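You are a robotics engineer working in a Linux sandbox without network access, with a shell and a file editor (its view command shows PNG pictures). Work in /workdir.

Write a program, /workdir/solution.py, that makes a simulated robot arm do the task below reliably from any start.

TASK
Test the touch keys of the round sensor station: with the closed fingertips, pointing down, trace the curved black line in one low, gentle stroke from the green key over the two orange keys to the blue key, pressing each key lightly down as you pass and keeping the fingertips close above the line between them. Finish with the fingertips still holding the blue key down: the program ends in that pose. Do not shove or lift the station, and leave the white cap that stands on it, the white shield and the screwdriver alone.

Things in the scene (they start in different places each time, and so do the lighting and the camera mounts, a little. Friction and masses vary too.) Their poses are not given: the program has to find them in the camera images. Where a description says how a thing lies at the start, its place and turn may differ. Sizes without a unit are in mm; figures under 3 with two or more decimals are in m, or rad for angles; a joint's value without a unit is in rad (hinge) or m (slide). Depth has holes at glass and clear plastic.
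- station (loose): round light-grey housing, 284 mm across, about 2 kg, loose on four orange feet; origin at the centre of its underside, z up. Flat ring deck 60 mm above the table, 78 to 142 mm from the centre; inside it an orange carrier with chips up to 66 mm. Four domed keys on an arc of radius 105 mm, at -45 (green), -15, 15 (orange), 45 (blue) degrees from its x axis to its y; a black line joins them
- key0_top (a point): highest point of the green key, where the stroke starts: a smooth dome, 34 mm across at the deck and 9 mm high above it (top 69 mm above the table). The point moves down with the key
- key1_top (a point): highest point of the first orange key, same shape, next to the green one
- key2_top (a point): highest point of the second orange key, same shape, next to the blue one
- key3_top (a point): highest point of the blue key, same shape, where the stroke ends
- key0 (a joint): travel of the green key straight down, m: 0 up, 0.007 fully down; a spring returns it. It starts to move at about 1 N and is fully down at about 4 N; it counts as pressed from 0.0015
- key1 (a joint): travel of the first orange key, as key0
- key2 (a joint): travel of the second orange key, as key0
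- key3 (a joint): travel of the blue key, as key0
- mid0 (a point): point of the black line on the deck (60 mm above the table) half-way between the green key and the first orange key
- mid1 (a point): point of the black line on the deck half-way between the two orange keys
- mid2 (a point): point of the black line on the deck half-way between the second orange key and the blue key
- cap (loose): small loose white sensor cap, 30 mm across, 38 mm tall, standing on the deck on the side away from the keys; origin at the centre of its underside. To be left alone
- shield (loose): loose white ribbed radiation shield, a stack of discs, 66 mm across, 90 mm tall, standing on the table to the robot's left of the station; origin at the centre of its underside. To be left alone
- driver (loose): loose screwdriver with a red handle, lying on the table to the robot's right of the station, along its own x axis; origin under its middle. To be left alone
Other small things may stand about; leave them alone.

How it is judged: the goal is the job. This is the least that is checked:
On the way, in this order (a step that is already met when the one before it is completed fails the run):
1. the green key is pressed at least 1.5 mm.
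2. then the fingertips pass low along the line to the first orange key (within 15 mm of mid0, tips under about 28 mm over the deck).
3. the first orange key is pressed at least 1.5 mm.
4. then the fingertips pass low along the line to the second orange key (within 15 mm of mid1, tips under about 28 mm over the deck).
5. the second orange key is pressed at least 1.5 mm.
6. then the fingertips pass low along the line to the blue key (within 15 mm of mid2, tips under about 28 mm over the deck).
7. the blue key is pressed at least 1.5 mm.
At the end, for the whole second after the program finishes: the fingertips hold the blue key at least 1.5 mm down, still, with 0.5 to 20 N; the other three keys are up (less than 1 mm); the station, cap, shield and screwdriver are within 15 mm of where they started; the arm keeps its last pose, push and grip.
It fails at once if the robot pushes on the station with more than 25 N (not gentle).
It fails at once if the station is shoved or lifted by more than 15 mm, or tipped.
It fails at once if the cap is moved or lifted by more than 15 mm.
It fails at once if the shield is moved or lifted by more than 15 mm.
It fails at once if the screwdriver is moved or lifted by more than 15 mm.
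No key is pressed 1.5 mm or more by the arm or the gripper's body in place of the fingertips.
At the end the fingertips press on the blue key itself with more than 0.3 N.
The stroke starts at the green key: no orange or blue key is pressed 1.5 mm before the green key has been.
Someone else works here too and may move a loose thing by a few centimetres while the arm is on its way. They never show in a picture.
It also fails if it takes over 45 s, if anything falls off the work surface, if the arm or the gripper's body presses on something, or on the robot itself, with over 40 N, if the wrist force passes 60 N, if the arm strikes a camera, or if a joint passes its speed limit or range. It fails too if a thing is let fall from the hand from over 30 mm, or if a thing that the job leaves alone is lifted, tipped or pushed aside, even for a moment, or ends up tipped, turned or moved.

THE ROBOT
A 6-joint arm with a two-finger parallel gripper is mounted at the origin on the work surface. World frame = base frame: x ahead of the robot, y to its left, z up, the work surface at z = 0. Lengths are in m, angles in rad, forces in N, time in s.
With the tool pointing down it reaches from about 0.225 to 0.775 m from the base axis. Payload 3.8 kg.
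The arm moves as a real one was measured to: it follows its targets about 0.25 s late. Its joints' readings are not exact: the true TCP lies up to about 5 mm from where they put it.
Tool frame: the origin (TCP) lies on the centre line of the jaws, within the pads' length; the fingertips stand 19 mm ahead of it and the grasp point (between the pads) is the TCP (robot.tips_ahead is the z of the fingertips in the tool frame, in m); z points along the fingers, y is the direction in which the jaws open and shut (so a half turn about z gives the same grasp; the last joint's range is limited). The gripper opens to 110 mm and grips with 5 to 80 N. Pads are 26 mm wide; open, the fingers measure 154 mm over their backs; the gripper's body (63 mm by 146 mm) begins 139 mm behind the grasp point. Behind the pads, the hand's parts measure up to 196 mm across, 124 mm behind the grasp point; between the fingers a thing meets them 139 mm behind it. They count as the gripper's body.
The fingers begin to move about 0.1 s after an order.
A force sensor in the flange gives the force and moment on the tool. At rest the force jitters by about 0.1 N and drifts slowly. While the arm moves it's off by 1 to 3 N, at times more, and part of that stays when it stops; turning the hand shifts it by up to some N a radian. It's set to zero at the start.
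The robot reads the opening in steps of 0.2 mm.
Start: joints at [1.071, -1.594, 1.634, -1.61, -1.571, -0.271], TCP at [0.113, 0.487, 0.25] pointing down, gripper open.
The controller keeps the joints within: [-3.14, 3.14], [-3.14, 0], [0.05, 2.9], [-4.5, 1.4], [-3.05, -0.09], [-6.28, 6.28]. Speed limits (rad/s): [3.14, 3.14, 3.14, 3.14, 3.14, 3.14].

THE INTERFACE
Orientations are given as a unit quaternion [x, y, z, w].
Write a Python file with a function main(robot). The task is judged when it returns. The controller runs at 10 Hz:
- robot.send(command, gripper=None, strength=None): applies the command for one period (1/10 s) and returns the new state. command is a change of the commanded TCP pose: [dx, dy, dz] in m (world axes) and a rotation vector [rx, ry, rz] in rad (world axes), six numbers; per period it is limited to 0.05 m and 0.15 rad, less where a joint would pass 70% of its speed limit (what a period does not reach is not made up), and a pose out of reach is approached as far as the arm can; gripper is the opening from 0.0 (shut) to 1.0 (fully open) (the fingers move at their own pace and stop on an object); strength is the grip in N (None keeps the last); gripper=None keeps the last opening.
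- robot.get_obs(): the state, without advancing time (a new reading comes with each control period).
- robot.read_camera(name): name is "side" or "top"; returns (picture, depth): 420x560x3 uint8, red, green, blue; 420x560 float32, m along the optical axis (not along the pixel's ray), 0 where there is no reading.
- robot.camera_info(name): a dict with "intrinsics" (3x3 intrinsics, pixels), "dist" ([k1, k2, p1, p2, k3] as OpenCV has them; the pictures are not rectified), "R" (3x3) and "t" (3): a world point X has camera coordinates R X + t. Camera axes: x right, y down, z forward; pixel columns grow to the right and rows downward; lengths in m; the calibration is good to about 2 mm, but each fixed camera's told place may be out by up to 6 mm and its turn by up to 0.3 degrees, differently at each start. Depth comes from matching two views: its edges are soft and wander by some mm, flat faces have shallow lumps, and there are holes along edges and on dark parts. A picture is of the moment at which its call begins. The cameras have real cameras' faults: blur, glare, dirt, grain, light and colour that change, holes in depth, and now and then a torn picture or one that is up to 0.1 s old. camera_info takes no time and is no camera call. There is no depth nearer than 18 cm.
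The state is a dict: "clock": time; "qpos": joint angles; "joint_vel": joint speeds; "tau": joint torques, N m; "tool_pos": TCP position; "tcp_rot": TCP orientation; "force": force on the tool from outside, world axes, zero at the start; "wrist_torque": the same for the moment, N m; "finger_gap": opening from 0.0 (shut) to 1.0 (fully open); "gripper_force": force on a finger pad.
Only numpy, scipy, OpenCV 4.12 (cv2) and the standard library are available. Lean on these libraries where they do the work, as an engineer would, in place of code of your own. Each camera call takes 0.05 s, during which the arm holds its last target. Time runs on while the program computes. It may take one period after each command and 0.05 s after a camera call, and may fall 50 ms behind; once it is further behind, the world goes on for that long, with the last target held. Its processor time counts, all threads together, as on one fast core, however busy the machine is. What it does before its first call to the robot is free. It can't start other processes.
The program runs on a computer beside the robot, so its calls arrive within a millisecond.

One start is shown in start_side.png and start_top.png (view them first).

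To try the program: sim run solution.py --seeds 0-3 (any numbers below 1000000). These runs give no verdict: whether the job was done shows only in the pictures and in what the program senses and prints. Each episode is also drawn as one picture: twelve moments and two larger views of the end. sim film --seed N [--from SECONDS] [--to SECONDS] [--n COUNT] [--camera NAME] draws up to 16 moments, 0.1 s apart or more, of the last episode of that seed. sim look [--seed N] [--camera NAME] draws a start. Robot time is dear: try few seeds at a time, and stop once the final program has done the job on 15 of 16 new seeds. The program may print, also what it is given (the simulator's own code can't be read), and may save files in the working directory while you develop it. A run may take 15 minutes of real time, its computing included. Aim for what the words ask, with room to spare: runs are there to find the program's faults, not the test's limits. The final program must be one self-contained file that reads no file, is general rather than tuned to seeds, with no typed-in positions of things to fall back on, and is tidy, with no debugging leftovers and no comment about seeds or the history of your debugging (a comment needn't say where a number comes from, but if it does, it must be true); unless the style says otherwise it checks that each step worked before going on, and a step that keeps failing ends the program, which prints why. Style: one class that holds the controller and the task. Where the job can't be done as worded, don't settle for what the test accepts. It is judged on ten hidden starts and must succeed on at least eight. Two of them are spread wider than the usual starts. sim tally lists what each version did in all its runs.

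```bash
cd /workdir; ls -la; sim --help; nproc; python3 -c "import cv2,scipy;print(cv2.__version__)"
```

View /workdir/start_side.png

View /workdir/start_top.png

```text
total 588
drwxr-xr-x  3 agent agent   4096 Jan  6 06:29 .
drwxr-xr-x 23 root  root    4096 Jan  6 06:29 ..
drwxr-xr-x  2 agent agent   4096 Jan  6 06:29 pics
-rw-r--r--  1 agent agent 248629 Jan  1  1970 start_side.png
-rw-r--r--  1 agent agent 336817 Jan  1  1970 start_top.png
usage: sim [-h] {run,look,film,tally} ...

positional arguments:
  {run,look,film,tally}

options:
  -h, --help            show this help message and exit
4
4.12.0
```

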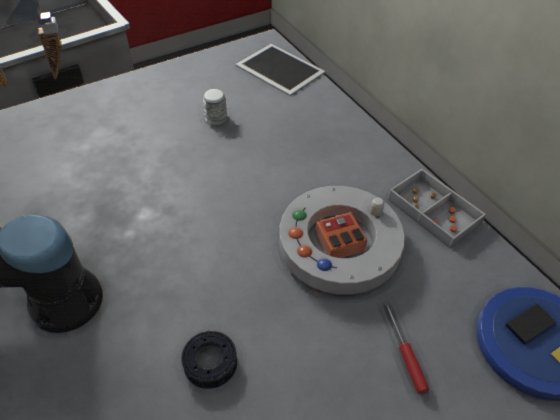

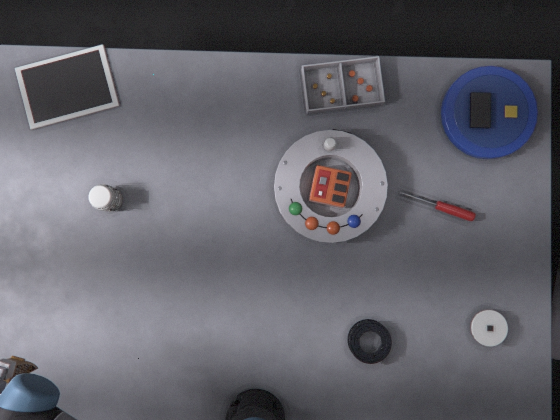

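```bash
cd /workdir; for c in run look film tally; do sim $c --help; done; ls pics
cat > probe.py <<'E'
import numpy as np, pickle, os, time
def main(robot):
    d={}
    for n in ('top','side'):
        d[n]=[robot.read_camera(n) for _ in range(3)]
        d[n+'_info']=robot.camera_info(n)
    d['obs']=robot.get_obs()
    print(d['obs'],d['top_info'],d['side_info'],robot.tips_ahead,[a for a in dir(robot) if a[0]!='_'])
    os.makedirs('data',exist_ok=True)
    pickle.dump(d,open('data/p%d.pkl'%(time.time()*1000),'wb'))
E
sim run probe.py --seeds 0-5; ls data pics
```

```text
usage: sim run [-h] [--seeds SEEDS] [--film] program

positional arguments:
  program

options:
  -h, --help     show this help message and exit
  --seeds SEEDS
  --film
usage: sim look [-h] [--seed SEED] [--camera CAMERA]

options:
  -h, --help       show this help message and exit
  --seed SEED
  --camera CAMERA
usage: sim film [-h] [--seed SEED] [--from START] [--to STOP] [--n N]
                [--camera CAMERA]

options:
  -h, --help       show this help message and exit
  --seed SEED
  --from START
  --to STOP
  --n N
  --camera CAMERA
usage: sim tally [-h] [program]

positional arguments:
  program

options:
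  -h, --help  show this help message and exit
seed 0: ran (1.6 s)
  peaks (forces smoothed over 0.04 s; joint_speed as a share of its limit): {'wrist_N': 0.03, 'joint_speed': 0.0}
  printed:
    {'clock': 0.3, 'qpos': array([ 1.0707  , -1.594296,  1.6338  , -1.610292, -1.5708  , -0.271296]), 'joint_vel': array([-0.00061743,  0.00255602,  0.00153376, -0.00424071, -0.00036243,
            0.0013935 ]), 'tau': array([ 2.02819245e-03, -2.36033396e+01, -2.45375156e+01, -2.80975798e+00,
           -1.41159864e-02,  1.81500915e-03]), 'tool_pos': array([0.11339358, 0.48696748, 0.25010028]), 'tcp_rot': array([-6.21767932e-01,  7.83201532e-01, -3.31199654e-06, -3.12052338e-06]), 'force': array([-0.11433716, -0.02251737, -0.07358123]), 'wrist_torque': array([ 0.01199896, -0.00191423, -0.00101175]), 'gripper_force': 0.0, 'finger_gap': 0.9995294117647058} {'intrinsics': array([[532.525 ,   0.    , 272.5875],
           [  0.    , 532.525 , 212.5625],
           [  0.    ,   0.    ,   1.    ]]), 'dist': array([0.0161, 0.    , 0.    , 0.    , 0.    ]), 'R': array([[-0.00735549, -0.99997149,  0.00170948],
           [-0.9978271 ,  0.00722776, -0.06548916],
           [ 0.06547493, -0.00218747, -0.99785182]]), 't': array([-0.03274799,  0.5346696 ,  1.32214183])} {'intrinsics': array([[530.48333333,   0.        , 279.55833333],
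           [  0.        , 530.02833333, 204.99666667],
           [  0.        ,   0.        ,   1.        ]]), 'dist': array([0., 0., 0., 0., 0.]), 'R': array([[ 0.85657132, -0.51600467,  0.0049742 ],
           [-0.3746472 , -0.6284879 , -0.68164685],
           [ 0.35485918,  0.58201558, -0.73166442]]), 't': array([-0.47403327,  0.22322941,  1.12480285])} 0.019 ['MotionError', 'camera_info', 'get_obs', 'read_camera', 'send', 'tips_ahead']
seed 1: ran (1.6 s)
  peaks (forces smoothed over 0.04 s; joint_speed as a share of its limit): {'wrist_N': 0.03, 'joint_speed': 0.0}
  printed:
    {'clock': 0.3, 'qpos': array([ 1.0707  , -1.594308,  1.6338  , -1.610304, -1.570812, -0.271296]), 'joint_vel': array([ 2.25971737e-03, -2.05504983e-04, -1.02193637e-03,  5.44367319e-05,
            7.11674895e-04, -3.75020285e-04]), 'tau': array([ 4.93111839e-03, -2.35913079e+01, -2.45538546e+01, -2.79743880e+00,
           -2.21081820e-02,  1.06774911e-02]), 'tool_pos': array([0.11339833, 0.4869681 , 0.25010726]), 'tcp_rot': array([-6.21767932e-01,  7.83201532e-01, -4.16933235e-06,  1.02684637e-05]), 'force': array([-0.15926593, -0.10781506,  0.00314427]), 'wrist_torque': array([ 0.0053271 , -0.00196326,  0.00070303]), 'gripper_force': 0.0, 'finger_gap': 0.9995294117647058} {'intrinsics': array([[532.525 ,   0.    , 272.5875],
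           [  0.    , 532.525 , 212.5625],
           [  0.    ,   0.    ,   1.    ]]), 'dist': array([0.0161, 0.    , 0.    , 0.    , 0.    ]), 'R': array([[-0.02015073, -0.99979325, -0.00272163],
           [-0.99704049,  0.02029711, -0.0741504 ],
           [ 0.07419031,  0.00121939, -0.99724336]]), 't': array([-0.01075005,  0.53038222,  1.3398267 ])} {'intrinsics': array([[530.48333333,   0.        , 279.55833333],
           [  0.        , 530.02833333, 204.99666667],
           [  0.        ,   0.        ,   1.        ]]), 'dist': array([0., 0., 0., 0., 0.]), 'R': array([[ 0.84259704, -0.53821995, -0.01869503],
           [-0.40834294, -0.61586801, -0.67376749],
           [ 0.35112144,  0.57534848, -0.73870688]]), 't': array([-0.45814526,  0.24651815,  1.12952413])} 0.019 ['MotionError', 'camera_info', 'get_obs', 'read_camera', 'send', 'tips_ahead']
seed 2: ran (1.6 s)
  peaks (forces smoothed over 0.04 s; joint_speed as a share of its limit): {'wrist_N': 0.03, 'joint_speed': 0.0}
  printed:
    {'clock': 0.3, 'qpos': array([ 1.0707  , -1.594308,  1.6338  , -1.610304, -1.5708  , -0.271308]), 'joint_vel': array([ 3.66782032e-04, -1.36167342e-04,  6.00302386e-04, -6.44159301e-05,
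            2.24201486e-03, -2.11138787e-04]), 'tau': array([ 1.45137097e-03, -2.35969705e+01, -2.45508115e+01, -2.79786234e+00,
           -1.61687083e-02, -2.29120833e-03]), 'tool_pos': array([0.11339494, 0.48696996, 0.25010726]), 'tcp_rot': array([-6.21772631e-01,  7.83197801e-01,  1.35768205e-06,  7.93360876e-06]), 'force': array([ 0.11074539, -0.17838251, -0.01101947]), 'wrist_torque': array([-0.00013202,  0.01213633,  0.00209467]), 'gripper_force': 0.0, 'finger_gap': 0.9995294117647058} {'intrinsics': array([[532.525 ,   0.    , 272.5875],
           [  0.    , 532.525 , 212.5625],
           [  0.    ,   0.    ,   1.    ]]), 'dist': array([0.0161, 0.    , 0.    , 0.    , 0.    ]), 'R': array([[ 0.01460665, -0.99963188,  0.02286377],
           [-0.9973893 , -0.01618352, -0.0703752 ],
           [ 0.07071931, -0.02177613, -0.99725853]]), 't': array([-0.04419422,  0.53654258,  1.34566082])} {'intrinsics': array([[530.48333333,   0.        , 279.55833333],
           [  0.        , 530.02833333, 204.99666667],
           [  0.        ,   0.        ,   1.        ]]), 'dist': array([0., 0., 0., 0., 0.]), 'R': array([[ 0.84268754, -0.53832663,  0.00906381],
           [-0.3974598 , -0.6333566 , -0.66399181],
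           [ 0.36318509,  0.55593513, -0.74768491]]), 't': array([-0.48070792,  0.23827338,  1.13832197])} 0.019 ['MotionError', 'camera_info', 'get_obs', 'read_camera', 'send', 'tips_ahead']
seed 3: ran (1.6 s)
  peaks (forces smoothed over 0.04 s; joint_speed as a share of its limit): {'wrist_N': 0.03, 'joint_speed': 0.0}
  printed:
    {'clock': 0.3, 'qpos': array([ 1.0707  , -1.594296,  1.6338  , -1.610304, -1.5708  , -0.271308]), 'joint_vel': array([ 0.00263191,  0.00517513,  0.00113055,  0.0010263 , -0.00180595,
           -0.00243486]), 'tau': array([-1.37165546e-02, -2.36123356e+01, -2.45510774e+01, -2.80120264e+00,
           -1.83526234e-02, -2.51505714e-02]), 'tool_pos': array([0.11339544, 0.48697087, 0.25010148]), 'tcp_rot': array([-6.21772631e-01,  7.83197801e-01, -9.77147882e-07,  2.40653275e-06]), 'force': array([-0.0631418 ,  0.06995209, -0.04775254]), 'wrist_torque': array([0.00594327, 0.0086562 , 0.00822682]), 'gripper_force': 0.0, 'finger_gap': 0.9995294117647058} {'intrinsics': array([[532.525 ,   0.    , 272.5875],
           [  0.    , 532.525 , 212.5625],
           [  0.    ,   0.    ,   1.    ]]), 'dist': array([0.0161, 0.    , 0.    , 0.    , 0.    ]), 'R': array([[ 0.02341709, -0.99969696, -0.00759144],
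           [-0.99878158, -0.02306435, -0.04362779],
           [ 0.04343948,  0.00860383, -0.99901901]]), 't': array([-0.0231173 ,  0.51284832,  1.36078778])} {'intrinsics': array([[530.48333333,   0.        , 279.55833333],
           [  0.        , 530.02833333, 204.99666667],
           [  0.        ,   0.        ,   1.        ]]), 'dist': array([0., 0., 0., 0., 0.]), 'R': array([[ 0.84513362, -0.53446262,  0.00994358],
           [-0.38757939, -0.62546927, -0.67717827],
           [ 0.36814588,  0.5684522 , -0.7357518 ]]), 't': array([-0.46183589,  0.22978692,  1.11178297])} 0.019 ['MotionError', 'camera_info', 'get_obs', 'read_camera', 'send', 'tips_ahead']
seed 4: ran (1.6 s)
  peaks (forces smoothed over 0.04 s; joint_speed as a share of its limit): {'wrist_N': 0.03, 'joint_speed': 0.0}
  printed:
    {'clock': 0.3, 'qpos': array([ 1.070688, -1.594296,  1.6338  , -1.610304, -1.5708  , -0.271308]), 'joint_vel': array([ 0.00271307, -0.00159802,  0.00112002,  0.00299155,  0.00058819,
           -0.00037303]), 'tau': array([ 6.02189589e-03, -2.36062120e+01, -2.45426518e+01, -2.79522673e+00,
           -1.84772342e-02, -7.11177789e-03]), 'tool_pos': array([0.11340128, 0.48696951, 0.25010148]), 'tcp_rot': array([-6.21767932e-01,  7.83201532e-01, -9.77162321e-07,  2.40652689e-06]), 'force': array([ 0.14735288, -0.22792886,  0.01624328]), 'wrist_torque': array([ 0.00518883, -0.00735982,  0.00718681]), 'gripper_force': 0.0, 'finger_gap': 0.9995294117647058} {'intrinsics': array([[532.525 ,   0.    , 272.5875],
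           [  0.    , 532.525 , 212.5625],
           [  0.    ,   0.    ,   1.    ]]), 'dist': array([0.0161, 0.    , 0.    , 0.    , 0.    ]), 'R': array([[ 0.01205954, -0.99983867, -0.01331138],
           [-0.9969237 , -0.0109912 , -0.07760363],
           [ 0.0774448 ,  0.0142063 , -0.99689542]]), 't': array([-0.02307848,  0.53552935,  1.34173464])} {'intrinsics': array([[530.48333333,   0.        , 279.55833333],
           [  0.        , 530.02833333, 204.99666667],
           [  0.        ,   0.        ,   1.        ]]), 'dist': array([0., 0., 0., 0., 0.]), 'R': array([[ 8.77396837e-01, -4.79764937e-01, -6.28501492e-04],
           [-3.57492956e-01, -6.52910363e-01, -6.67762566e-01],
           [ 3.19958710e-01,  5.86117448e-01, -7.44374073e-01]]), 't': array([-0.46240342,  0.20597541,  1.16770441])} 0.019 ['MotionError', 'camera_info', 'get_obs', 'read_camera', 'send', 'tips_ahead']
seed 5: ran (1.6 s)
  peaks (forces smoothed over 0.04 s; joint_speed as a share of its limit): {'wrist_N': 0.03, 'joint_speed': 0.0}
  printed:
    {'clock': 0.3, 'qpos': array([ 1.0707  , -1.594308,  1.6338  , -1.610304, -1.5708  , -0.271296]), 'joint_vel': array([-0.00049917,  0.00103634,  0.0004348 , -0.00011816,  0.00095124,
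            0.00064168]), 'tau': array([ 6.54629622e-04, -2.35949196e+01, -2.45362242e+01, -2.77968730e+00,
           -1.42481454e-02, -6.08005781e-03]), 'tool_pos': array([0.11339494, 0.48696996, 0.25010726]), 'tcp_rot': array([-6.21767932e-01,  7.83201532e-01,  1.35772965e-06,  7.93360061e-06]), 'force': array([ 0.08271608, -0.05788781, -0.04339019]), 'wrist_torque': array([ 0.00045405, -0.00127996, -0.00821118]), 'gripper_force': 0.0, 'finger_gap': 0.9995294117647058} {'intrinsics': array([[532.525 ,   0.    , 272.5875],
           [  0.    , 532.525 , 212.5625],
           [  0.    ,   0.    ,   1.    ]]), 'dist': array([0.0161, 0.    , 0.    , 0.    , 0.    ]), 'R': array([[-0.01620838, -0.99974881,  0.01547892],
           [-0.99800349,  0.01523107, -0.06129479],
           [ 0.06104364, -0.01644151, -0.99799968]]), 't': array([-0.02533487,  0.52220142,  1.33676738])} {'intrinsics': array([[530.48333333,   0.        , 279.55833333],
           [  0.        , 530.02833333, 204.99666667],
           [  0.        ,   0.        ,   1.        ]]), 'dist': array([0., 0., 0., 0., 0.]), 'R': array([[ 0.83736196, -0.54633943, -0.01838946],
           [-0.40912778, -0.60404039, -0.68392226],
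           [ 0.36254572,  0.58021413, -0.72932309]]), 't': array([-0.45151739,  0.2602479 ,  1.13485648])} 0.019 ['MotionError', 'camera_info', 'get_obs', 'read_camera', 'send', 'tips_ahead']
6 run
data:
p1799216997969.pkl
p1799216998459.pkl
p1799216998571.pkl
p1799216999272.pkl
p1799217005936.pkl
p1799217006523.pkl

pics:
```

```bash
cd /workdir; ls -R . | head -30; cat > v.py <<'E'
import pickle,glob,cv2,numpy as np
fs=sorted(glob.glob('data/p*.pkl'))
rows=[]
for f in fs:
    d=pickle.load(open(f,'rb'))
    rows.append(np.hstack([d['top'][0][0],d['side'][0][0]])[...,::-1])
cv2.imwrite('a.png',np.hstack([np.vstack(rows[:3]),np.vstack(rows[3:6])]))
d=pickle.load(open(fs[0],'rb'))
o=[]
for n in('top','side'):
    I=d[n+'_info'];im,z=d[n][0]
    v,u=np.mgrid[:420,:560]
    p=cv2.undistortPoints(np.stack([u,v],-1).reshape(-1,1,2).astype(float),I['intrinsics'],I['dist']).reshape(420,560,2)
    P=(np.dstack([p,np.ones((420,560))])*z[...,None]-I['t'])@I['R']
    h=cv2.applyColorMap(np.clip((P[...,2]+.01)/.1*255,0,255).astype(np.uint8),cv2.COLORMAP_TURBO);h[z==0]=0
    o.append(np.hstack([im[...,::-1],h])); print(-I['t']@I['R'])
cv2.imwrite('b.png',cv2.resize(np.vstack(o),None,fx=1.7,fy=1.7))
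E
python3 v.py
```

View /workdir/a.png

View /workdir/b.png

```text
.:
data
pics
probe.py
start_side.png
start_top.png

./data:
p1799216997969.pkl
p1799216998459.pkl
p1799216998571.pkl
p1799216999272.pkl
p1799217005936.pkl
p1799217006523.pkl

./pics:
[ 0.44062316 -0.00619152  1.38074147]
[ 0.0863691  -0.74069903  1.01367478]
```

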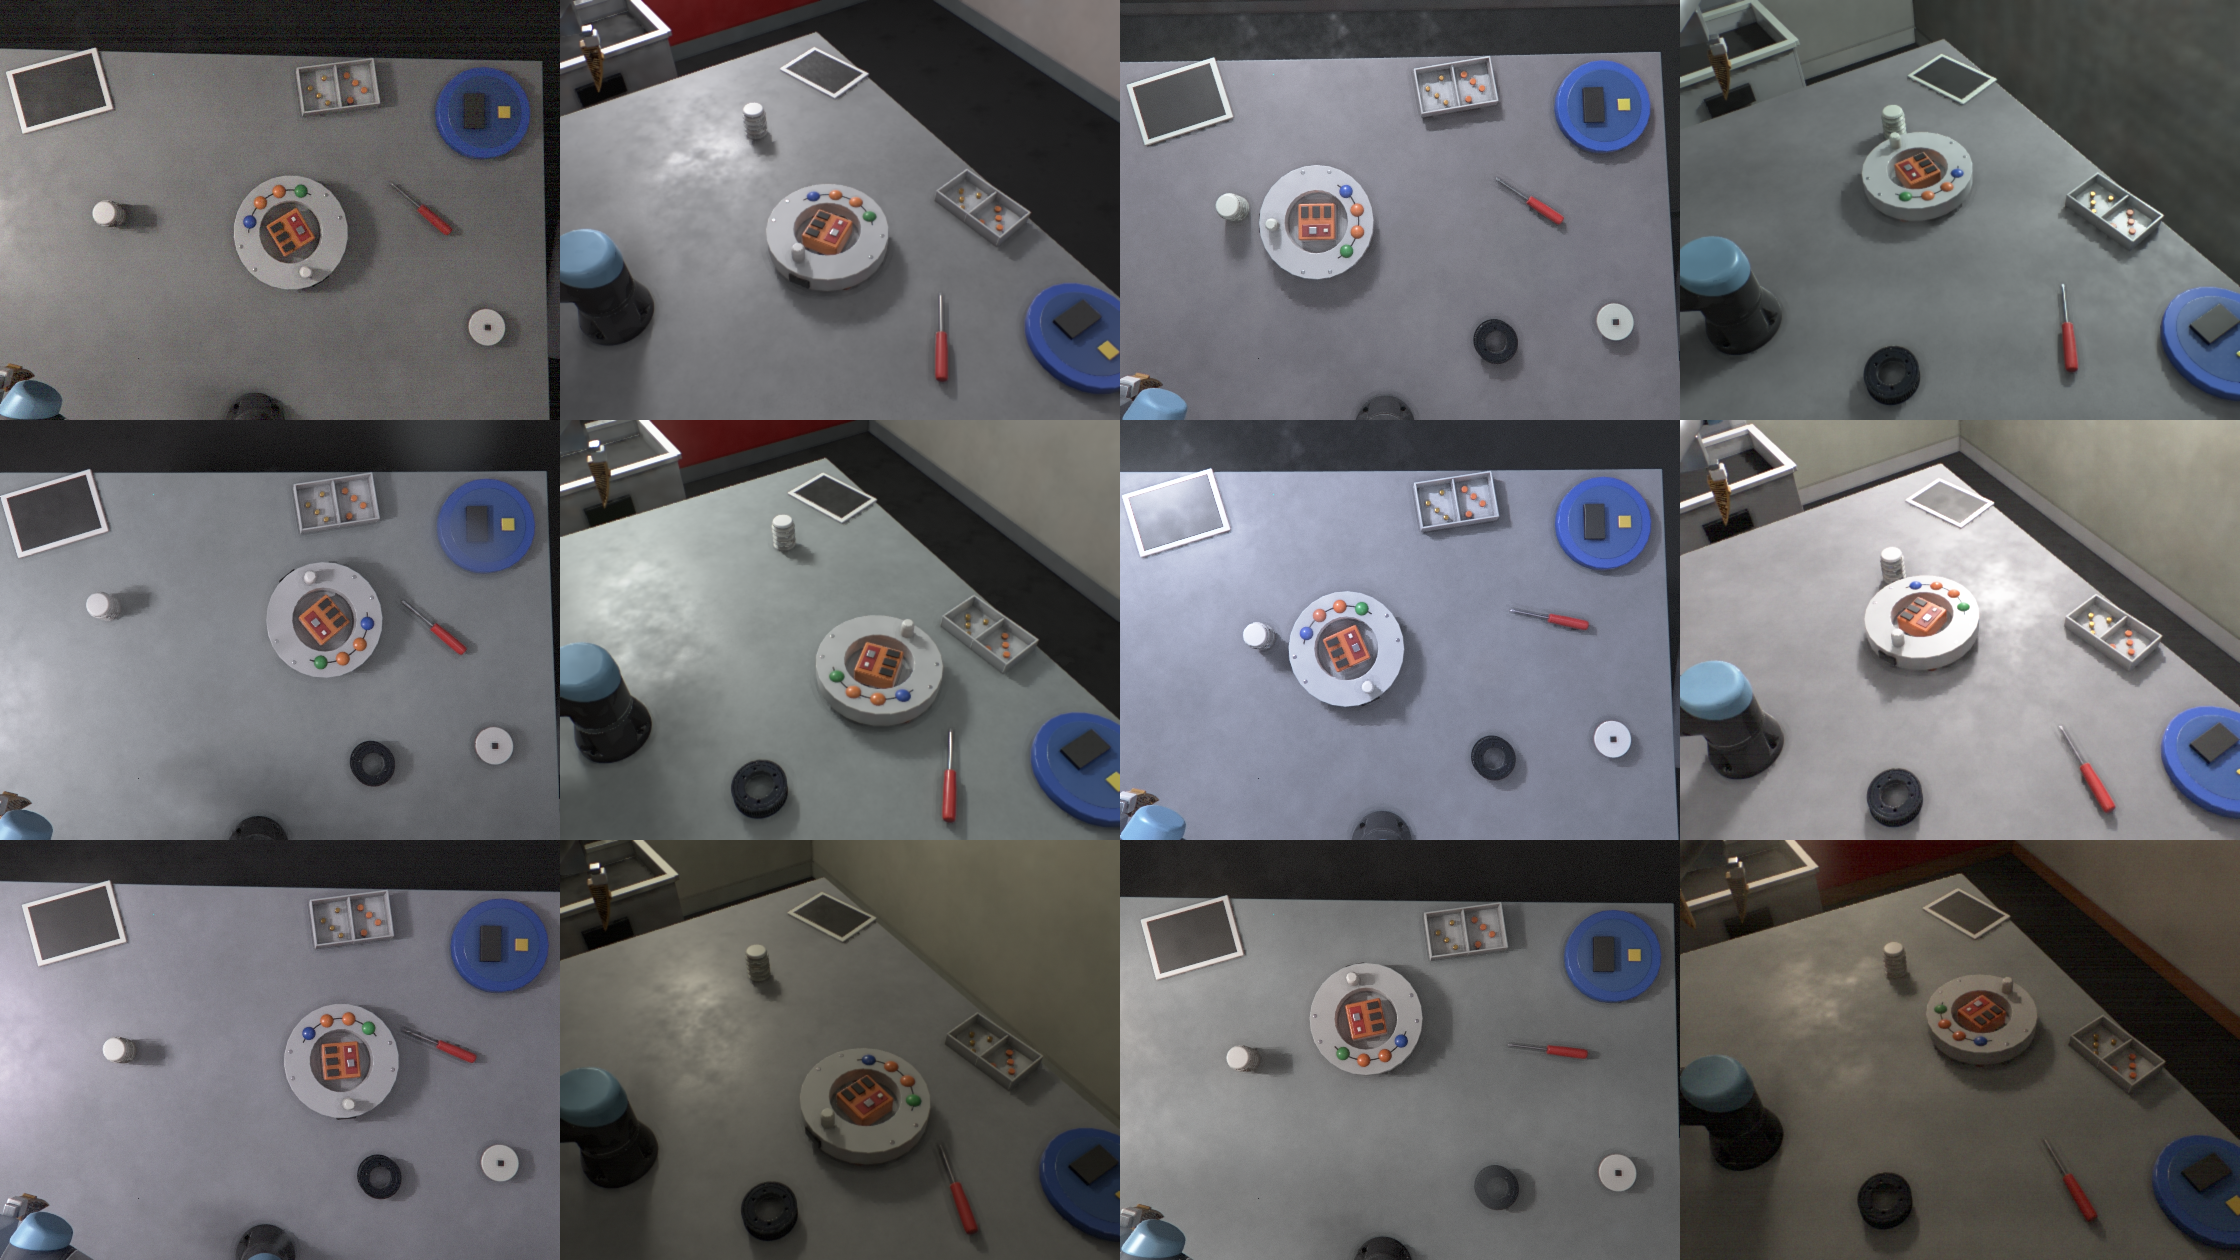

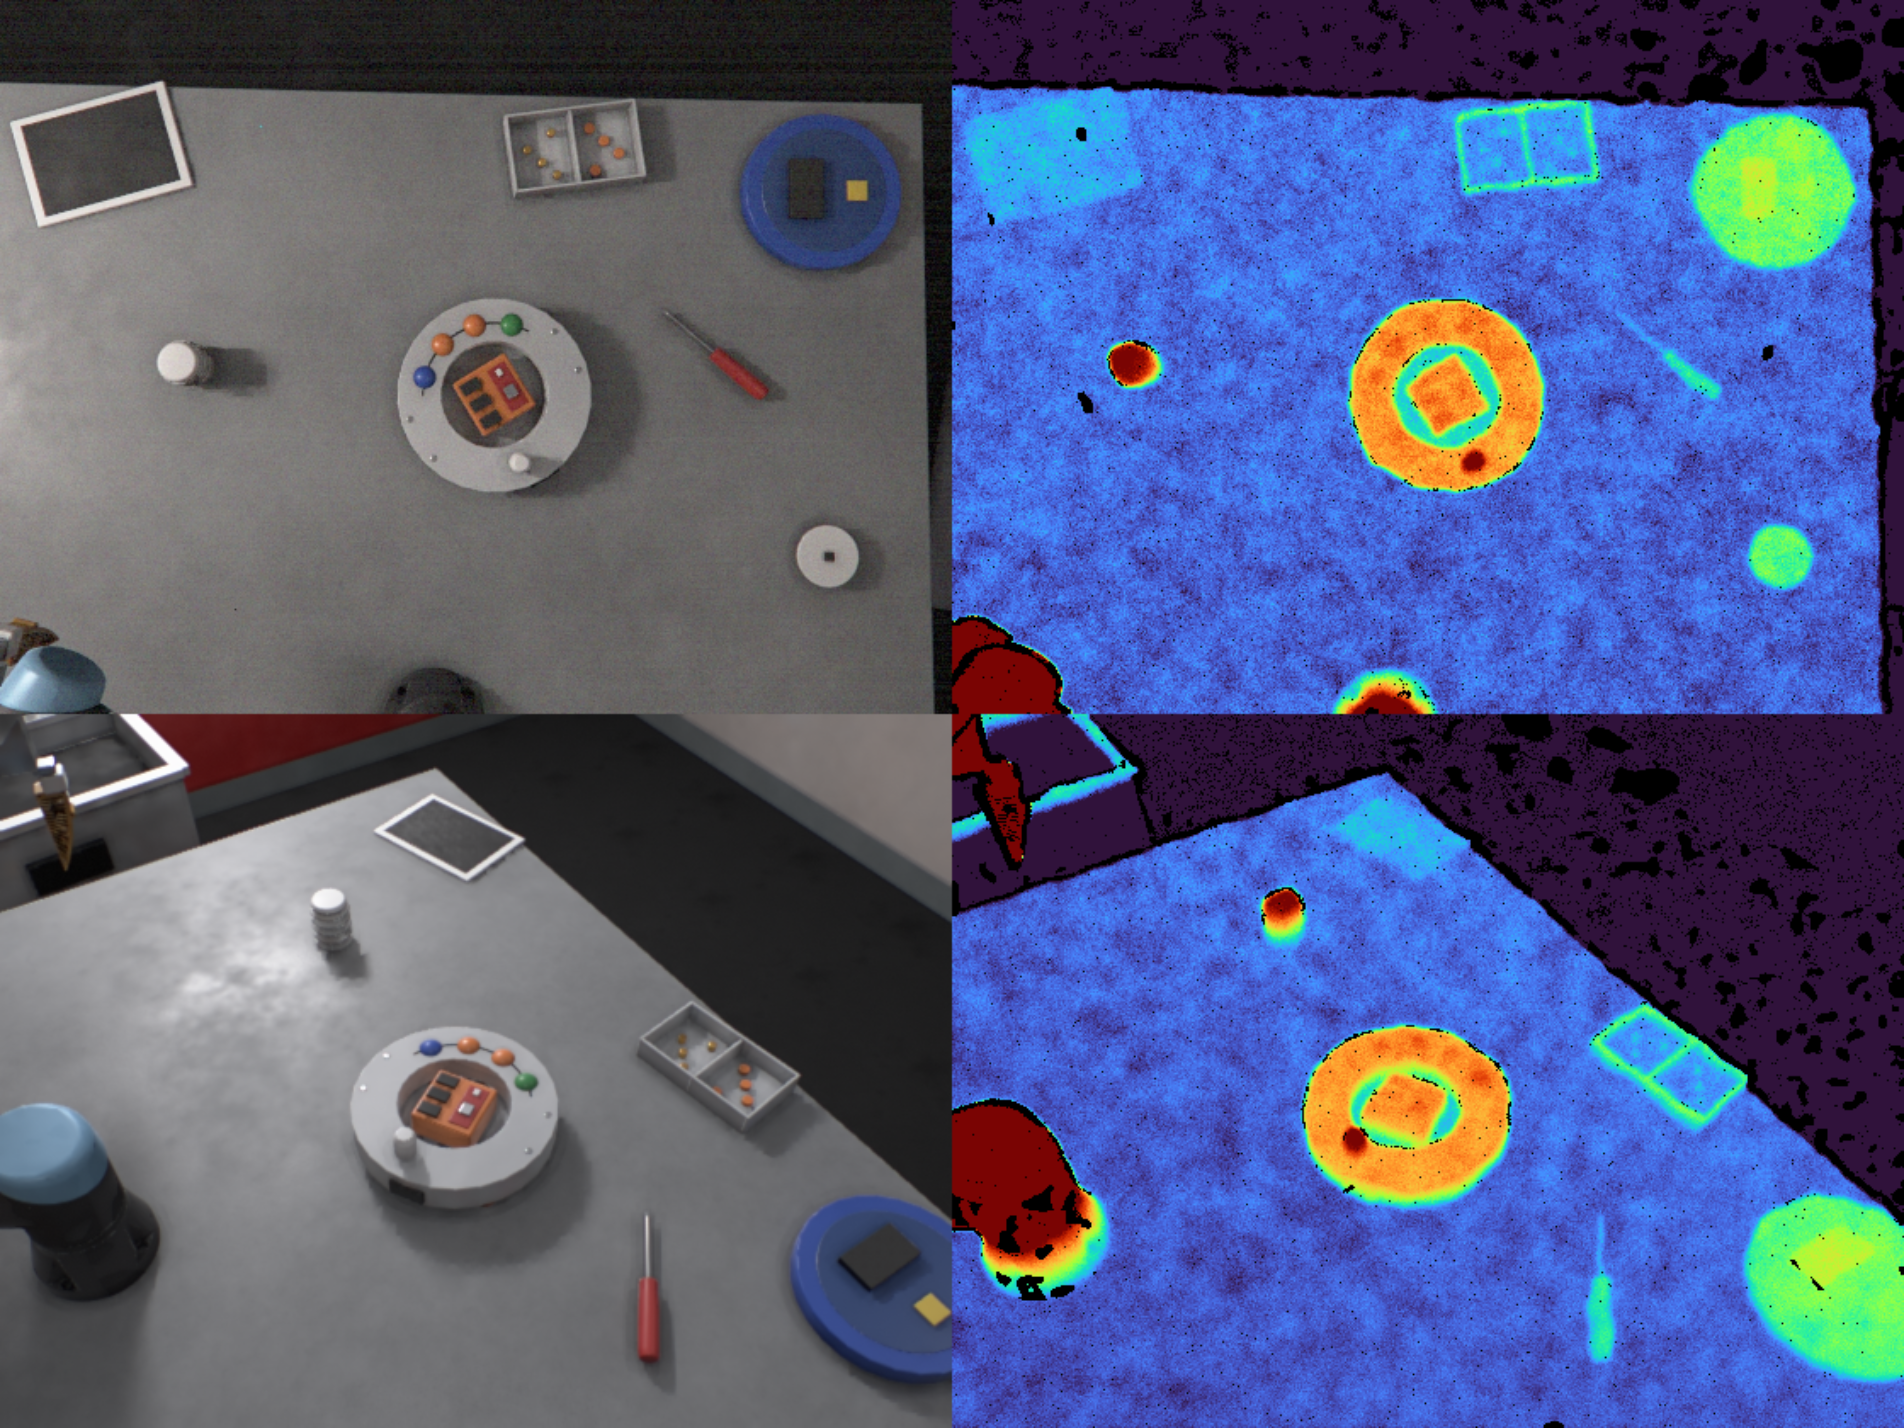

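```bash
cd /workdir; cat > v2.py <<'E'
import pickle,glob,cv2,numpy as np
fs=sorted(glob.glob('data/p*.pkl'))
def blobs(im,z,I):
    f=cv2.GaussianBlur(im.astype(np.float32),(0,0),.8)
    f*= (lambda m:m.mean()/m)(np.median(f[120:380:4,100:460:4].reshape(-1,3),0))
    hsv=cv2.cvtColor(f/255,cv2.COLOR_RGB2HSV)
    return hsv
out=[]
for f in fs:
    d=pickle.load(open(f,'rb'));row=[]
    for n in('top','side'):
        I=d[n+'_info'];im,z=d[n][0];hsv=blobs(im,z,I)
        res=[]
        for name,lo,hi in(('g',90,180),('o',5,45),('b',200,260)):
            m=((hsv[...,0]>lo)&(hsv[...,0]<hi)&(hsv[...,1]>.3)&(hsv[...,2]>.08)).astype(np.uint8)
            k,L,st,c=cv2.connectedComponentsWithStats(m)
            for i in range(1,k):
                if 50<st[i,4]<260:
                    p=cv2.undistortPoints(c[i].reshape(1,1,2),I['intrinsics'],I['dist']).ravel()
                    C=-I['t']@I['R'];r=np.r_[p,1]@I['R'];P=C+r*(.063-C[2])/r[2]
                    zz=z[L==i];h=(C+r*np.median(zz))[2]
                    if .04<h<.09:
                        res.append(P);print(n,name,st[i,4],(P[:2]*1e3).round(1),round(h*1e3),np.median(hsv[L==i],0).round(2))
        u,v=cv2.projectPoints(np.mean(res,0)[None],cv2.Rodrigues(I['R'])[0],I['t'],I['intrinsics'],I['dist'])[0].ravel().astype(int)
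        row.append(cv2.resize(im[v-50:v+50,u-50:u+50,::-1],None,fx=5,fy=5,interpolation=cv2.INTER_CUBIC))
    out.append(np.hstack(row));print()
cv2.imwrite('a.png',np.hstack([np.vstack(out[:3]),np.vstack(out[3:6])]))
E
python3 v2.py
```

View /workdir/a.png

```text
top g 109 [ 590.  -103.7] 67 [129.36   0.42   0.42]
top o 138 [588.1 -48.7] 66 [20.85  0.59  0.62]
top o 140 [559.3  -2.8] 68 [21.39  0.59  0.62]
top b 127 [511.1  22.6] 66 [226.65   0.55   0.51]
side g 62 [ 588.8 -101. ] 70 [129.63   0.38   0.43]
side o 99 [5.573e+02 5.000e-01] 68 [20.06  0.52  0.64]
side o 102 [585.9 -45. ] 65 [20.16  0.52  0.66]
side b 85 [508.9  25.6] 67 [227.17   0.49   0.52]

top g 106 [ 459.7 -151.6] 64 [128.82   0.42   0.46]
top o 146 [ 502.3 -246.7] 63 [20.54  0.6   0.65]
top o 149 [ 468.1 -204.7] 65 [20.42  0.6   0.66]
top b 132 [ 553.1 -265.6] 61 [226.07   0.55   0.54]
side g 87 [ 450.8 -158.4] 62 [127.38   0.39   0.41]
side o 153 [ 459.3 -210.2] 61 [19.47  0.57  0.63]
side o 156 [ 493.4 -251.8] 60 [19.91  0.58  0.62]
side b 135 [ 543.8 -271.4] 60 [226.7    0.52   0.49]

top g 115 [ 578.2 -246.5] 68 [127.77   0.45   0.49]
top o 144 [ 600.3 -196.6] 68 [20.33  0.6   0.64]
top o 147 [ 594.4 -142.8] 70 [20.3   0.6   0.63]
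top b 117 [561.6 -99. ] 70 [225.64   0.53   0.48]
side g 114 [ 576.6 -247.3] 61 [125.33   0.45   0.27]
side o 128 [ 591.7 -143.8] 60 [19.53  0.59  0.37]
side o 139 [ 597.6 -196.9] 58 [20.19  0.59  0.38]
side b 96 [ 559.3 -101.3] 60 [224.69   0.52   0.27]

top g 98 [434.6  94.4] 66 [130.49   0.41   0.55]
top o 125 [536.5  67. ] 64 [19.31  0.51  0.77]
top o 133 [482.4  67.5] 63 [19.93  0.54  0.76]
top b 118 [583.9  94. ] 61 [224.65   0.48   0.69]
side g 63 [436.5  76.8] 63 [129.51   0.41   0.44]
side o 88 [538.4  48.9] 62 [18.94  0.52  0.64]
side o 95 [484.2  49.3] 60 [19.71  0.53  0.63]
side b 75 [584.9  75.6] 65 [223.71   0.5    0.55]

top g 107 [579.9  42.9] 58 [130.69   0.42   0.64]
top o 140 [586.3  97.5] 57 [17.54  0.56  0.88]
top o 126 [565.4 146.9] 58 [15.37  0.46  0.84]
top b 107 [521.5 179.6] 58 [227.86   0.4    0.73]
side o 61 [562.7 146.9] 70 [17.66  0.5   0.84]
side o 63 [584.6  98. ] 71 [17.94  0.51  0.86]
side b 60 [519.5 180.4] 71 [225.61   0.48   0.74]

top g 91 [530.  105.9] 58 [120.03   0.38   0.41]
top o 140 [525.9   3.2] 57 [17.58  0.61  0.58]
top o 145 [513.7  55.4] 58 [17.53  0.61  0.6 ]
top b 120 [562.7 -36.8] 58 [224.71   0.55   0.48]
side o 100 [512.   52.5] 66 [16.35  0.57  0.4 ]
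side o 104 [524.1  -0.7] 63 [16.25  0.57  0.37]
side b 82 [561.3 -40.6] 62 [227.78   0.51   0.3 ]
```

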